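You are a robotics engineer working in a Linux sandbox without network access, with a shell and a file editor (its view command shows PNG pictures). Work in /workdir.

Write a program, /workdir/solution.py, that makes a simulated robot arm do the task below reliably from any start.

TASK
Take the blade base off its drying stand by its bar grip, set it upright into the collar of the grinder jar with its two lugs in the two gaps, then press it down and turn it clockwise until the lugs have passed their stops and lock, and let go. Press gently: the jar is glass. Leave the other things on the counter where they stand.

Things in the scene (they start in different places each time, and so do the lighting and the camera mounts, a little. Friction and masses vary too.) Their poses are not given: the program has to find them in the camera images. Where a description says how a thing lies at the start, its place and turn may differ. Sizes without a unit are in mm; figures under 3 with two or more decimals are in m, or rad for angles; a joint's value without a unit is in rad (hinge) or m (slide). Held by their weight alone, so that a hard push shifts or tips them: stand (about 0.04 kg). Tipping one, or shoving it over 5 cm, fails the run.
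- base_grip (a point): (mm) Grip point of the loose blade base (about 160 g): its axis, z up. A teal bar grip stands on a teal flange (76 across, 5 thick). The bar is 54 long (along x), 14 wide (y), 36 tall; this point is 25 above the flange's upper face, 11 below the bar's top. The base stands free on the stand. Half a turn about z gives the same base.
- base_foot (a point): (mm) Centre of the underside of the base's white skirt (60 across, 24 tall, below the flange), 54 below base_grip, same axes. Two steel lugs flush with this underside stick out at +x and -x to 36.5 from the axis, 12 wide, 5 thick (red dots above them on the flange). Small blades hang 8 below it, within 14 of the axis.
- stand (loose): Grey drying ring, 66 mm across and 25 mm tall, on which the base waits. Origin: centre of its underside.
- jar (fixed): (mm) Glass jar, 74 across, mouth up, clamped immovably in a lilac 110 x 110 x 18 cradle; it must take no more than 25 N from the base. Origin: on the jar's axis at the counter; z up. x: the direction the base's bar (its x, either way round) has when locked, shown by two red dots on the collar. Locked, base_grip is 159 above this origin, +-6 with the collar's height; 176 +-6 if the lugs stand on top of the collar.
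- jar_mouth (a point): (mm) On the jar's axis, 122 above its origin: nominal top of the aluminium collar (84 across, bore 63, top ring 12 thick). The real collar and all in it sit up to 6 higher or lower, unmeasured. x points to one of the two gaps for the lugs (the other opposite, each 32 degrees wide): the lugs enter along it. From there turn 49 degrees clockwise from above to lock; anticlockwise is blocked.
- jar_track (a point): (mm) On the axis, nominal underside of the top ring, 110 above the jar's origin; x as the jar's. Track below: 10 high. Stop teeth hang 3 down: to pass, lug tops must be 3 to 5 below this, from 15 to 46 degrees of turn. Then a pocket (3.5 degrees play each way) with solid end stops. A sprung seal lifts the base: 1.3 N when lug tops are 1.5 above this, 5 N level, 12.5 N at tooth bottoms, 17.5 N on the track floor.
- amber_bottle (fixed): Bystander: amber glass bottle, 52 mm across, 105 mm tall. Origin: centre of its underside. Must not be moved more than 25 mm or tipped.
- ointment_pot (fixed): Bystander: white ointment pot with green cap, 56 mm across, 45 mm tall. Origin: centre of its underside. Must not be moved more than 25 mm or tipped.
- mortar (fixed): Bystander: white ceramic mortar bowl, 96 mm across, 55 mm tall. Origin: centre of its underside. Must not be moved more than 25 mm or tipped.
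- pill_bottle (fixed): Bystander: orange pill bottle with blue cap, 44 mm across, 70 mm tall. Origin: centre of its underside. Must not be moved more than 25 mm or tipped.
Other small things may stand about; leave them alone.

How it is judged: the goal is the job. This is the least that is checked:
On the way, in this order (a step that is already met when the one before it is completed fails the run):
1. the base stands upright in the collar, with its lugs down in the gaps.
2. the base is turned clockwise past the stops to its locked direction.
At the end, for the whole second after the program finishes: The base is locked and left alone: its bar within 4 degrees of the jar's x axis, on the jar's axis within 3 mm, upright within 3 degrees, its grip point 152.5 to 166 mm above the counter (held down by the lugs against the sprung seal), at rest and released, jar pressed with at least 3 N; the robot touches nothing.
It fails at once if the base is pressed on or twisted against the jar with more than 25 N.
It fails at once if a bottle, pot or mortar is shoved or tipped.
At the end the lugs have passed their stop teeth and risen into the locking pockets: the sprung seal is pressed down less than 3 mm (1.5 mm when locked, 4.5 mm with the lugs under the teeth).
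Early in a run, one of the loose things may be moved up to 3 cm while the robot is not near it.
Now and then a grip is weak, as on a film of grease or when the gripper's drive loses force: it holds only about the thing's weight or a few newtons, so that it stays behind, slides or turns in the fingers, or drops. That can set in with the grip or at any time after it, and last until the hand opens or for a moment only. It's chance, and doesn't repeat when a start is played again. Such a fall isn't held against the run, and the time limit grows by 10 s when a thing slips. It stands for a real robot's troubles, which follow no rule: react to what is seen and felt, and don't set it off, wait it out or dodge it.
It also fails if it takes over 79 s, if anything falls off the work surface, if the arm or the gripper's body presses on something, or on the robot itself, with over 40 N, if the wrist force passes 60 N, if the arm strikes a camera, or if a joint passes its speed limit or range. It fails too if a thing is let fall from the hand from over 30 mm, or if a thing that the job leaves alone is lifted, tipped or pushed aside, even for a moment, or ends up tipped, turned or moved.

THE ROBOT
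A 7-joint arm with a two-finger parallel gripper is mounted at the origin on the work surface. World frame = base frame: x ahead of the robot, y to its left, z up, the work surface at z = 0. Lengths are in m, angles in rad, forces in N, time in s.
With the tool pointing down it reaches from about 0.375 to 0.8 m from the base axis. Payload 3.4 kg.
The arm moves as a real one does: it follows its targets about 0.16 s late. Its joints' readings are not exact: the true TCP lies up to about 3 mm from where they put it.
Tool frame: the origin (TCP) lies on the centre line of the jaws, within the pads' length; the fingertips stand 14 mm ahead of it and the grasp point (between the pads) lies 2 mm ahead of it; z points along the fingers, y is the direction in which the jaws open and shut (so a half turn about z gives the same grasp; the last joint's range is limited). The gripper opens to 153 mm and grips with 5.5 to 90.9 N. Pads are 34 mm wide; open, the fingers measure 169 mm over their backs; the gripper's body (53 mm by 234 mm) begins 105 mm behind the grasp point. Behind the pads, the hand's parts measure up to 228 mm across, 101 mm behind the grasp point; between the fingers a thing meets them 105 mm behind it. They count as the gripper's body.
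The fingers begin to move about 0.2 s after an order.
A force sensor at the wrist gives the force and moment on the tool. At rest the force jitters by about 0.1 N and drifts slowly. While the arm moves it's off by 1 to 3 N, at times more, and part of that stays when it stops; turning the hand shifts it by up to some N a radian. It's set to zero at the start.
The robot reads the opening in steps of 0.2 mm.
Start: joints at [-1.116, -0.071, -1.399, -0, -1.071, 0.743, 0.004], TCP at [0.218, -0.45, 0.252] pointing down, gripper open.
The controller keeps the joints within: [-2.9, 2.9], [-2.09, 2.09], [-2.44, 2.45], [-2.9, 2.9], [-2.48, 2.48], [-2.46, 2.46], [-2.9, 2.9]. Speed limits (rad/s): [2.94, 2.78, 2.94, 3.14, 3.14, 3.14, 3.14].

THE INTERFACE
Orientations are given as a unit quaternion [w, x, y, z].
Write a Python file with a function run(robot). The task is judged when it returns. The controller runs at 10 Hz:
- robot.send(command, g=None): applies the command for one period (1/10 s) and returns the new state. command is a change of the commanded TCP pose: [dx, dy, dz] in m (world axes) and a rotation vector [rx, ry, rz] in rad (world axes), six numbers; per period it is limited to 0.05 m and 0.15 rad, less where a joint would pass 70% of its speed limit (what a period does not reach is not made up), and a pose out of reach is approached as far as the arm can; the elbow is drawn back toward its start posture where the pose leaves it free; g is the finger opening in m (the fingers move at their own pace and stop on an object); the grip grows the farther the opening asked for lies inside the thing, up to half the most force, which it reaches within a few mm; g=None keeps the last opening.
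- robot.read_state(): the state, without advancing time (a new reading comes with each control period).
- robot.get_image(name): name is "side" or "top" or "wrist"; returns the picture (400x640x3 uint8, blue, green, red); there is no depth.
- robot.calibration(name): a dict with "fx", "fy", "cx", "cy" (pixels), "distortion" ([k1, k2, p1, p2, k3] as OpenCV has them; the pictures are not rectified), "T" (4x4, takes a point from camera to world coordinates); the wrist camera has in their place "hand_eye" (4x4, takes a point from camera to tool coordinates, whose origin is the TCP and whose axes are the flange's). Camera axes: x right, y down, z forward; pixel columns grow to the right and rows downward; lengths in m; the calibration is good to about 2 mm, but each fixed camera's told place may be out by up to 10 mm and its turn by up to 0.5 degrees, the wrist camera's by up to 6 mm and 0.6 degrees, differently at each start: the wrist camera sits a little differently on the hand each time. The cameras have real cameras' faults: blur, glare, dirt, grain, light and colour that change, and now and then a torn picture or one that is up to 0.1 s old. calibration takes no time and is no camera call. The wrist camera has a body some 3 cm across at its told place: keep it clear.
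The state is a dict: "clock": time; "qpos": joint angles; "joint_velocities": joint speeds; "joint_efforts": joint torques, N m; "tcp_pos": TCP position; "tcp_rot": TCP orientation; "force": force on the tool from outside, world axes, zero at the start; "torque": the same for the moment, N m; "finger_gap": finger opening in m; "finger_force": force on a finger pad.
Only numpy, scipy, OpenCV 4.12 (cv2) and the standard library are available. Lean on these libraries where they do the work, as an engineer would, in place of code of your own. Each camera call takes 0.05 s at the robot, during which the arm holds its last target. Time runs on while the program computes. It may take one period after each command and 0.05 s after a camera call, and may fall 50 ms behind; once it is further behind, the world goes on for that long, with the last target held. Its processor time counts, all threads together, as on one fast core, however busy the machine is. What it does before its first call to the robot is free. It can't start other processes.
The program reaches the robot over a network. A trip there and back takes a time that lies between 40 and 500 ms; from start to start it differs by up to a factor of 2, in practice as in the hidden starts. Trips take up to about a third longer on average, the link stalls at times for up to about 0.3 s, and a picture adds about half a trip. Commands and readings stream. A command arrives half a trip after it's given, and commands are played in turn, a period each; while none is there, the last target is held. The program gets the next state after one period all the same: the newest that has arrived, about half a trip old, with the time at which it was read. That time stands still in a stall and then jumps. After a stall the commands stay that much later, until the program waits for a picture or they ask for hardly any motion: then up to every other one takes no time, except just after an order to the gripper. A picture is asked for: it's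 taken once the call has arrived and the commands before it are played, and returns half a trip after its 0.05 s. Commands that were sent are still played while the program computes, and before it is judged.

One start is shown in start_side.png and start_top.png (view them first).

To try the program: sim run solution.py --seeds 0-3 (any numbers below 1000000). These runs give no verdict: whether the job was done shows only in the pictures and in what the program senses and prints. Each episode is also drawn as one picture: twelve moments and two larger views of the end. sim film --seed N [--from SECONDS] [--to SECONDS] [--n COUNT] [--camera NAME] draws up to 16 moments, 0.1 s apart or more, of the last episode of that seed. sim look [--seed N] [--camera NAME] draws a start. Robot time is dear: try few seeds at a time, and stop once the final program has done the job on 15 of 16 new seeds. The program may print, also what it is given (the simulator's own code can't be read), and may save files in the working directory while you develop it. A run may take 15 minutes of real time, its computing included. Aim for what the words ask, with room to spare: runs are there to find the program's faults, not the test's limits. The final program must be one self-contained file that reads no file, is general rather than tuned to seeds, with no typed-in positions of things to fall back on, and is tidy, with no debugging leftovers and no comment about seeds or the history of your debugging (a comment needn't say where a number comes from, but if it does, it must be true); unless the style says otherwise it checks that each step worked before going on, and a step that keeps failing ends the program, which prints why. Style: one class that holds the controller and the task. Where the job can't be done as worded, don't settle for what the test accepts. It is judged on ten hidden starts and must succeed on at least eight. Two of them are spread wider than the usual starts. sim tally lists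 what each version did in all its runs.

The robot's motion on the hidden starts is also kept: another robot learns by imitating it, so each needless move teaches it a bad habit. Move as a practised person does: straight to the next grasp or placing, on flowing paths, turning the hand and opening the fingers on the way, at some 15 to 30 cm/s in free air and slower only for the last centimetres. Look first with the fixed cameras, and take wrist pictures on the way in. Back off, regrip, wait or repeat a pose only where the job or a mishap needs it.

View /workdir/start_side.png

View /workdir/start_top.png

```bash
cd /workdir; ls -la; sim --help; sim run --help; sim look --help; sim film --help; nproc; python3 -V
```

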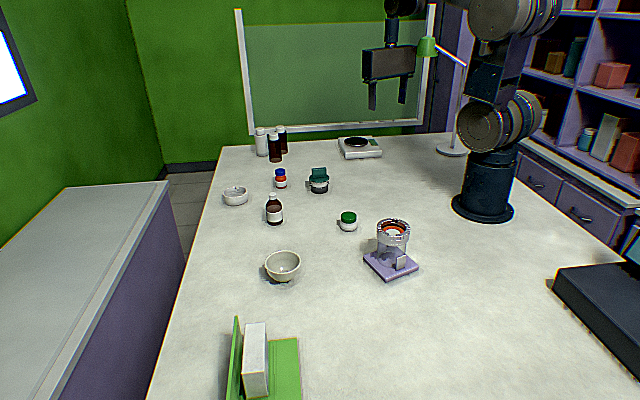

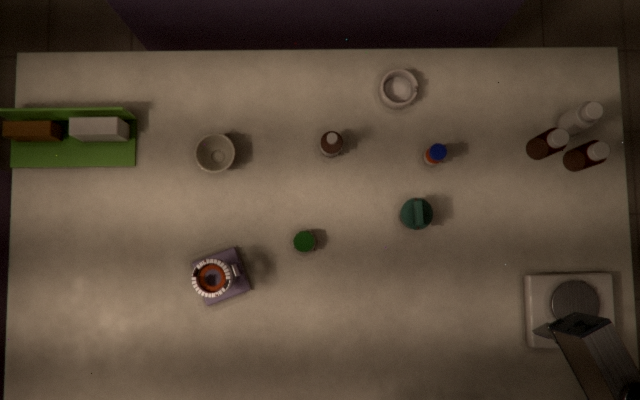

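```text
total 808
drwxr-xr-x  3 agent agent   4096 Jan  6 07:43 .
drwxr-xr-x 23 root  root    4096 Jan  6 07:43 ..
drwxr-xr-x  2 agent agent   4096 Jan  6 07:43 pics
-rw-r--r--  1 agent agent 490588 Jan  1  1970 start_side.png
-rw-r--r--  1 agent agent 322200 Jan  1  1970 start_top.png
usage: sim [-h] {run,look,film,tally} ...

positional arguments:
  {run,look,film,tally}

options:
  -h, --help            show this help message and exit
usage: sim run [-h] [--seeds SEEDS] [--film] program

positional arguments:
  program

options:
  -h, --help     show this help message and exit
  --seeds SEEDS
  --film
usage: sim look [-h] [--seed SEED] [--camera CAMERA]

options:
  -h, --help       show this help message and exit
  --seed SEED
  --camera CAMERA
usage: sim film [-h] [--seed SEED] [--from START] [--to STOP] [--n N]
                [--camera CAMERA]

options:
  -h, --help       show this help message and exit
  --seed SEED
  --from START
  --to STOP
  --n N
  --camera CAMERA
4
Python 3.13.15
```

```bash
cd /workdir; sim look --seed 1; sim look --seed 2 --camera top; sim look --seed 2 --camera wrist; ls -la pics; python3 -c "import cv2,scipy,numpy;print(cv2.__version__,scipy.__version__,numpy.__version__)"; sim tally
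```

```text
picture: /workdir/pics/look_1.png
picture: /workdir/pics/look_2.png
picture: /workdir/pics/look_3.png
total 1036
drwxr-xr-x 2 agent agent   4096 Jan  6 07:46 .
drwxr-xr-x 3 agent agent   4096 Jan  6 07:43 ..
-rw-r--r-- 1 agent agent 401491 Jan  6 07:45 look_1.png
-rw-r--r-- 1 agent agent 360914 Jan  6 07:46 look_2.png
-rw-r--r-- 1 agent agent 280900 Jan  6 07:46 look_3.png
4.12.0 1.16.1 2.3.5
no runs yet
```

View /workdir/pics/look_1.png

View /workdir/pics/look_2.png

View /workdir/pics/look_3.png

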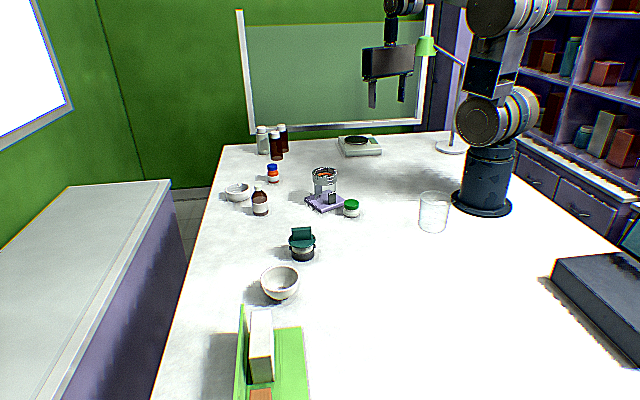

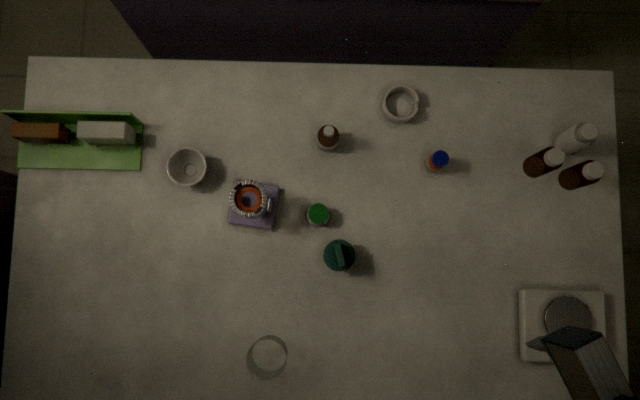

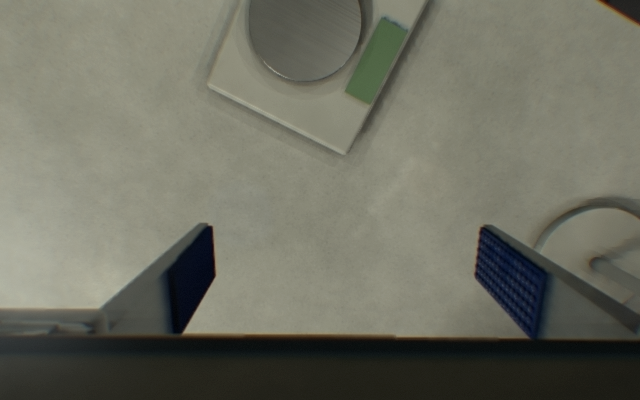

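```bash
cd /workdir; mkdir -p dev data; cat > dev/p0.py <<'E'
import numpy as np, cv2, pickle, time, os
def run(robot):
    np.set_printoptions(precision=4, suppress=True)
    d={'cal':{n:robot.calibration(n) for n in ('top','side','wrist')}}
    s=robot.read_state(); print(s); d['s']=s
    for n in ('top','side','wrist'):
        d[n]=robot.get_image(n); print(n,robot.read_state()['clock'], d['cal'][n])
    k=len([f for f in os.listdir('/workdir/data') if f.startswith('s_')])
    pickle.dump(d,open('/workdir/data/s_%d_%d.pkl'%(k,int(d['top'].sum())),'wb'))
E
time sim run dev/p0.py --seeds 0-0; ls data pics
```

```text
seed 0: ran (1.9 s)
  peaks (forces smoothed over 0.04 s; joint_speed as a share of its limit): {'wrist_N': 0.02, 'joint_speed': 0.0}
  printed:
    {'clock': 0.0, 'qpos': array([-1.1163, -0.0705, -1.3995,  0.0001, -1.0712,  0.7428,  0.0037]), 'joint_velocities': array([-0.0007, -0.0003, -0.0008, -0.0002,  0.0006,  0.0016,  0.0002]), 'joint_efforts': array([ -0.043 , -37.1197,  41.2486,  -1.766 ,   3.2596,   0.0241,
             0.0415]), 'tcp_pos': array([ 0.2177, -0.4496,  0.2518]), 'tcp_rot': array([-0.0006,  0.5312,  0.8473,  0.0004]), 'force': array([0., 0., 0.]), 'torque': array([-0.0022, -0.0014, -0.0033]), 'finger_force': 0.0, 'finger_gap': 0.15298499999999998}
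    top 0.15 {'fx': 512.1111111111111, 'fy': 512.1111111111111, 'cx': 324.9444444444444, 'cy': 211.94444444444443, 'distortion': array([-0.0057,  0.    ,  0.    ,  0.    ,  0.    ]), 'T': array([[-0.0102, -0.9938,  0.1105,  0.434 ],
           [-0.9999,  0.0099, -0.0028, -0.0021],
           [ 0.0017, -0.1105, -0.9939,  1.2322],
           [ 0.    ,  0.    ,  0.    ,  1.    ]])}
    side 0.35 {'fx': 366.73, 'fy': 366.79, 'cx': 320.78, 'cy': 191.74, 'distortion': array([-0.0328,  0.0366, -0.0002,  0.    , -0.0126]), 'T': array([[-0.9941,  0.0304, -0.1038,  0.6793],
           [ 0.1061,  0.4617, -0.8807,  1.0048],
           [ 0.0212, -0.8865, -0.4622,  0.6204],
           [ 0.    ,  0.    ,  0.    ,  1.    ]])}
    wrist 0.55 {'fx': 378.4111111111111, 'fy': 378.4111111111111, 'cx': 313.7444444444444, 'cy': 198.5611111111111, 'distortion': array([0., 0., 0., 0., 0.]), 'hand_eye': array([[-0.0005,  0.9701,  0.2427, -0.0777],
           [-1.    , -0.0006,  0.0002,  0.0159],
           [ 0.0004, -0.2427,  0.9701, -0.1934],
           [ 0.    ,  0.    ,  0.    ,  1.    ]])}
1 run
data:
s_0_63912782.pkl

pics:
look_1.png
look_2.png
look_3.png

real	0m2.781s
user	0m0.010s
sys	0m0.013s
```

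```bash
cd /workdir; sim run dev/p0.py --seeds 1-15 | grep -c ran; ls data; cat > dev/m.py <<'E'
import pickle,glob,cv2,numpy as np
fs=sorted(glob.glob('/workdir/data/s_*.pkl'))
D=[pickle.load(open(f,'rb')) for f in fs]
ims=[d['top'][40:380,110:530] for d in D]
cv2.imwrite('/workdir/pics/m.png',np.vstack([np.hstack(ims[i:i+4]) for i in range(0,16,4)]))
ims=[d['side'][110:350,160:500] for d in D]
cv2.imwrite('/workdir/pics/m2.png',np.vstack([np.hstack(ims[i:i+4]) for i in range(0,16,4)]))
for d in D: print(d['cal']['top']['T'][:3,3].round(3),d['cal']['side']['T'][:3,3].round(3),d['cal']['wrist']['hand_eye'][:3,3].round(4),d['cal']['wrist']['hand_eye'][:3,2].round(3))
E
python3 dev/m.py
```

View /workdir/pics/m.png

View /workdir/pics/m2.png

```text
15
s_0_63912782.pkl
s_10_127688162.pkl
s_11_68846417.pkl
s_12_72878736.pkl
s_13_51779246.pkl
s_14_59280419.pkl
s_15_65241281.pkl
s_1_73059388.pkl
s_2_48757878.pkl
s_3_60159233.pkl
s_4_54093001.pkl
s_5_55481144.pkl
s_6_77794213.pkl
s_7_47591188.pkl
s_8_56573810.pkl
s_9_102722559.pkl
[ 0.434 -0.002  1.232] [0.679 1.005 0.62 ] [-0.0777  0.0159 -0.1934] [0.243 0.    0.97 ]
[0.418 0.    1.262] [0.687 1.002 0.667] [-0.0777  0.0159 -0.1934] [0.243 0.    0.97 ]
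[ 0.451 -0.003  1.261] [0.696 1.027 0.662] [-0.0777  0.0159 -0.1934] [0.243 0.    0.97 ]
[0.431 0.016 1.244] [0.661 1.026 0.656] [-0.0777  0.0159 -0.1934] [0.243 0.    0.97 ]
[0.448 0.007 1.26 ] [0.666 1.011 0.655] [-0.0777  0.0159 -0.1934] [0.243 0.    0.97 ]
[0.423 0.012 1.258] [0.674 1.019 0.651] [-0.0777  0.0159 -0.1934] [0.243 0.    0.97 ]
[0.444 0.012 1.25 ] [0.67  1.002 0.639] [-0.0777  0.0159 -0.1934] [0.243 0.    0.97 ]
[0.412 0.01  1.25 ] [0.679 1.019 0.635] [-0.0777  0.0159 -0.1934] [0.243 0.    0.97 ]
[0.426 0.025 1.26 ] [0.676 1.025 0.658] [-0.0777  0.0159 -0.1934] [0.243 0.    0.97 ]
[0.439 0.008 1.26 ] [0.659 1.033 0.623] [-0.0777  0.0159 -0.1934] [0.243 0.    0.97 ]
[ 0.413 -0.004  1.252] [0.694 0.99  0.65 ] [-0.0777  0.0159 -0.1934] [0.243 0.    0.97 ]
[ 0.449 -0.004  1.246] [0.678 1.009 0.637] [-0.0777  0.0159 -0.1934] [0.243 0.    0.97 ]
[0.424 0.021 1.241] [0.66  1.015 0.643] [-0.0777  0.0159 -0.1934] [0.243 0.    0.97 ]
[0.445 0.015 1.249] [0.693 1.004 0.662] [-0.0777  0.0159 -0.1934] [0.243 0.    0.97 ]
[ 0.407 -0.002  1.235] [0.66  1.003 0.643] [-0.0777  0.0159 -0.1934] [0.243 0.    0.97 ]
[0.426 0.01  1.257] [0.692 1.023 0.642] [-0.0777  0.0159 -0.1934] [0.243 0.    0.97 ]
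```

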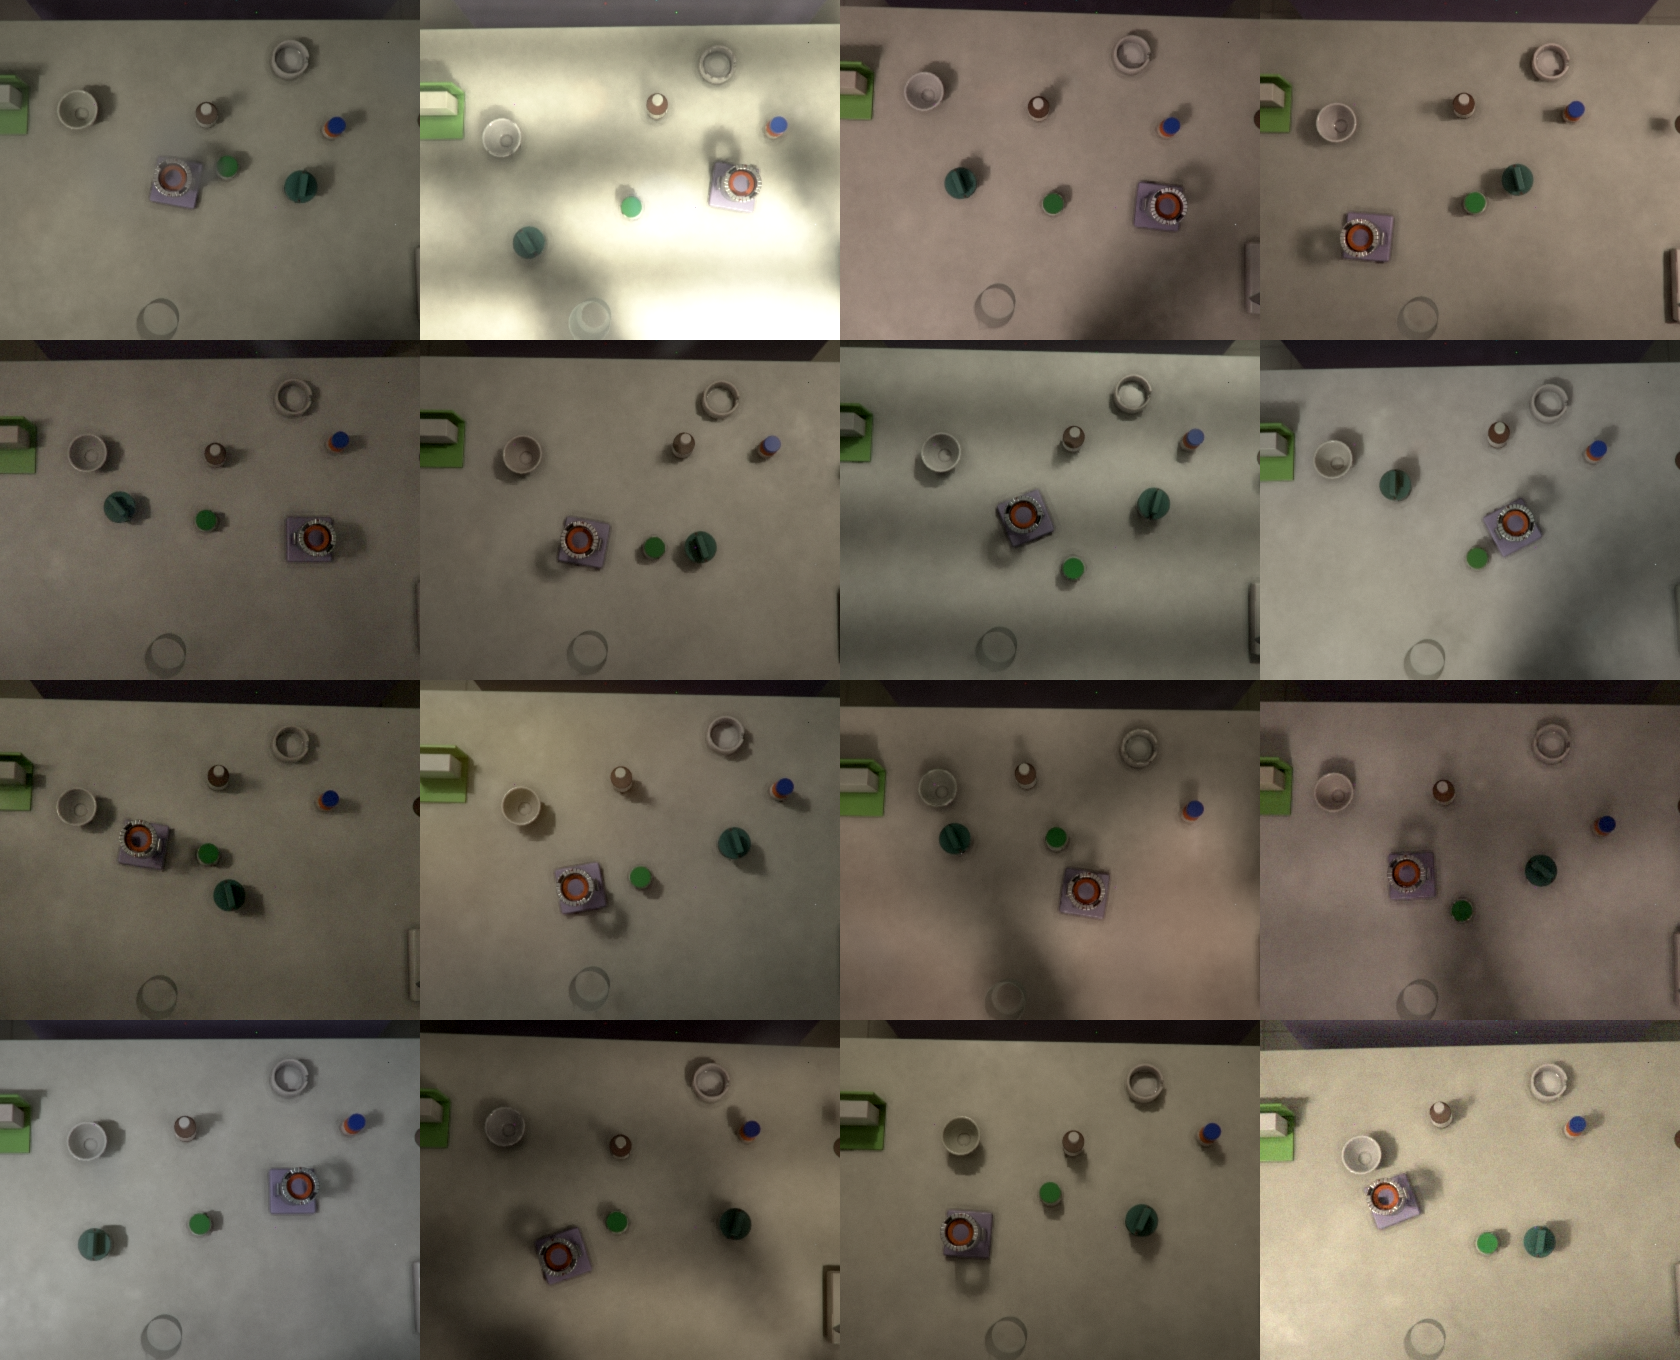

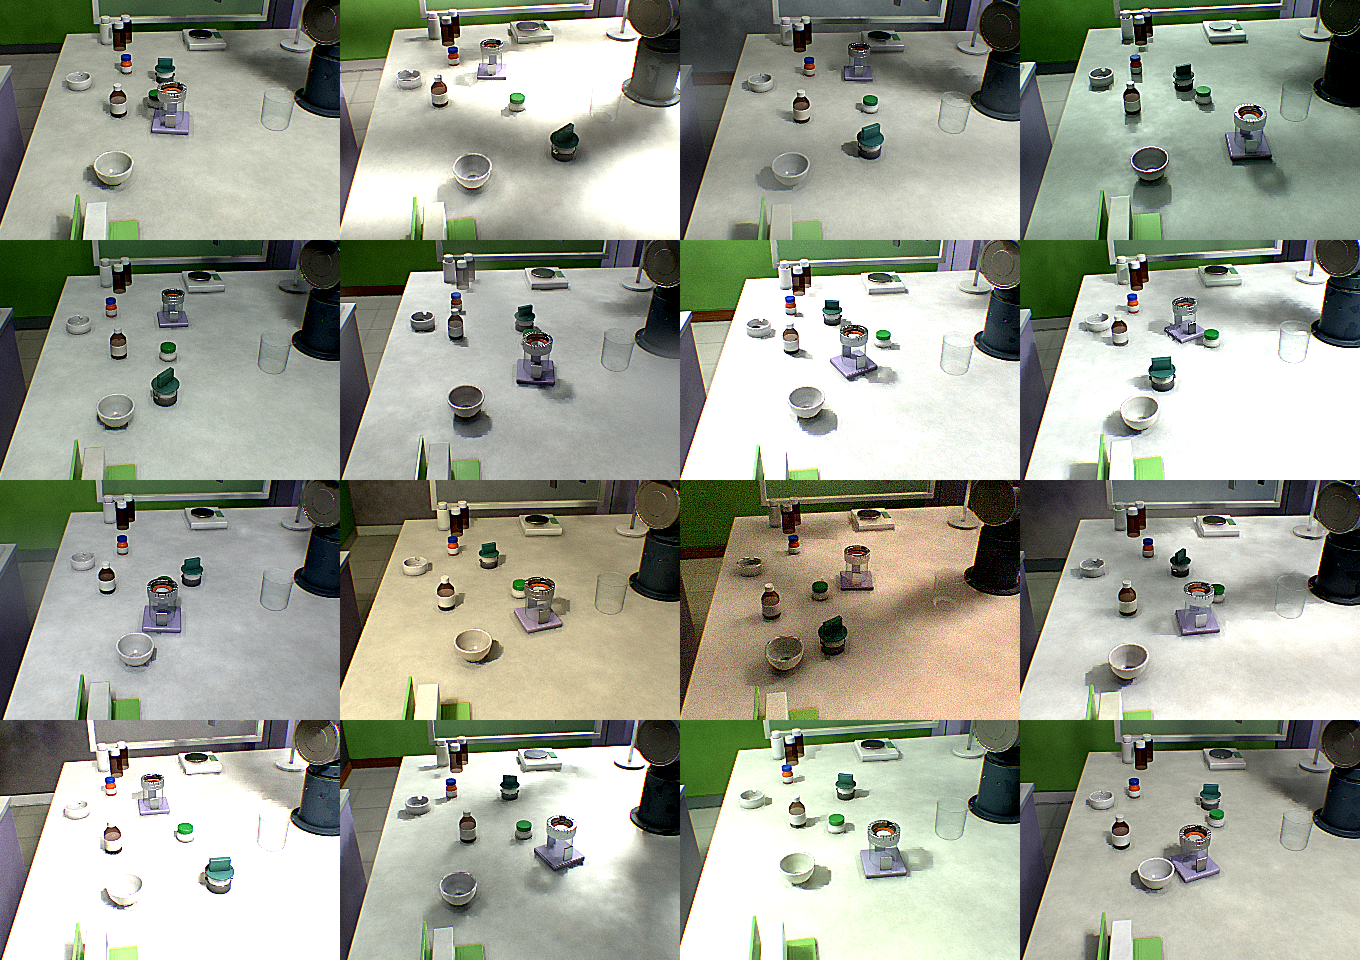

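```bash
cd /workdir; cat > dev/c.py <<'E'
import pickle,glob,cv2,numpy as np
def proj(cal,T,P):
    Pc=(P-T[:3,3])@T[:3,:3]
    K=np.array([[cal['fx'],0,cal['cx']],[0,cal['fy'],cal['cy']],[0,0,1]])
    return cv2.projectPoints(Pc.reshape(-1,3),np.zeros(3),np.zeros(3),K,cal['distortion'])[0].reshape(P.shape[:-1]+(2,))
def plan(img,cal,z,res=0.002):
    xs=np.arange(0.2,0.9,res); ys=np.arange(-0.5,0.5,res)
    X,Y=np.meshgrid(xs,ys,indexing='ij')
    uv=proj(cal,cal['T'],np.dstack([X,Y,np.full_like(X,z)])).astype(np.float32)
    return cv2.remap(img,uv,None,cv2.INTER_LINEAR),xs,ys
def chroma(img):
    f=cv2.GaussianBlur(img.astype(np.float32),(0,0),0.8)+6
    L=np.log(f); L-=np.median(L.reshape(-1,3),0)
    return L[...,2]-L[...,1], L[...,0]-L[...,1]
def disc(r,res=0.002,R=30):
    y,x=np.mgrid[-R:R+1,-R:R+1]; return np.clip(r/res+.5-np.hypot(x,y),0,1).astype(np.float32)
def ring(a,b):
    k=disc(b)-(disc(a) if a else 0); return k/k.sum()
def find(img,cal):
    p,xs,ys=plan(img,cal,0.055); rg,bg=chroma(p)
    teal=np.clip(-rg,0,0.6)*np.clip((bg+0.45)/0.2,0,1)*np.clip((0.35-bg)/0.2,0,1)
    s=cv2.filter2D(teal,-1,ring(0,.037)-ring(.042,.052)); i,j=np.unravel_index(s.argmax(),s.shape); b=(xs[i],ys[j],0.055); sb=s.max()
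    s2=s.copy(); s2[max(i-25,0):i+25,max(j-25,0):j+25]=0
    p,xs,ys=plan(img,cal,0.105); rg,bg=chroma(p)
    o=np.clip(rg,0,0.6)
    s=cv2.filter2D(o,-1,ring(0.017,.029)-.5*ring(0,.011)-.5*ring(.035,.043)); i,j=np.unravel_index(s.argmax(),s.shape); jr=(xs[i],ys[j],0.105)
    s3=s.copy(); s3[max(i-25,0):i+25,max(j-25,0):j+25]=0
    return np.array(b),np.array(jr),(sb,s2.max(),s.max(),s3.max())
if __name__=='__main__':
    out=[]
    for f in sorted(glob.glob('/workdir/data/s_*.pkl')):
        d=pickle.load(open(f,'rb')); cal=d['cal']['top']
        b,j,sc=find(d['top'],cal); print(b.round(3),j.round(3),np.round(sc,2))
        cs=[]
        for P in (b,j):
            u,v=proj(cal,cal['T'],P[None])[0].round().astype(int)
            c=d['top'][v-30:v+30,u-30:u+30].astype(float); c=np.clip(c*170/np.percentile(c,85),0,255).astype(np.uint8)
            cs.append(cv2.resize(c,(210,210),interpolation=cv2.INTER_CUBIC))
        out.append(np.hstack(cs))
    cv2.imwrite('/workdir/pics/m.png',np.vstack([np.hstack(out[i:i+4]) for i in range(0,16,4)]))
E
python3 dev/c.py
```

View /workdir/pics/m.png

```text
[ 0.53  -0.202  0.055] [0.548 0.088 0.105] [0.46 0.1  0.24 0.11]
[0.39  0.266 0.055] [ 0.522 -0.224  0.105] [0.21 0.18 0.31 0.08]
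[0.506 0.214 0.055] [ 0.462 -0.264  0.105] [0.42 0.04 0.5  0.14]
[ 0.544 -0.098  0.055] [0.408 0.256 0.105] [0.33 0.03 0.49 0.13]
[0.578 0.236 0.055] [ 0.498 -0.216  0.105] [0.35 0.04 0.51 0.13]
[ 0.47  -0.132  0.055] [0.478 0.146 0.105] [0.29 0.02 0.49 0.11]
[ 0.564 -0.228  0.055] [0.526 0.074 0.105] [0.36 0.03 0.51 0.09]
[0.626 0.202 0.055] [ 0.524 -0.076  0.105] [0.22 0.03 0.48 0.26]
[ 0.468 -0.038  0.055] [0.592 0.172 0.105] [0.44 0.04 0.49 0.17]
[ 0.568 -0.216  0.055] [0.456 0.152 0.105] [0.45 0.03 0.48 0.14]
[0.592 0.254 0.055] [ 0.468 -0.056  0.105] [0.5  0.04 0.49 0.16]
[ 0.524 -0.162  0.055] [0.51  0.144 0.105] [0.46 0.02 0.49 0.18]
[0.436 0.278 0.055] [ 0.556 -0.19   0.105] [0.19 0.03 0.51 0.14]
[ 0.49  -0.25   0.055] [0.408 0.154 0.105] [0.36 0.02 0.5  0.19]
[ 0.5   -0.182  0.055] [0.456 0.226 0.105] [0.38 0.03 0.49 0.13]
[ 0.454 -0.142  0.055] [0.564 0.208 0.105] [0.35 0.05 0.44 0.11]
```

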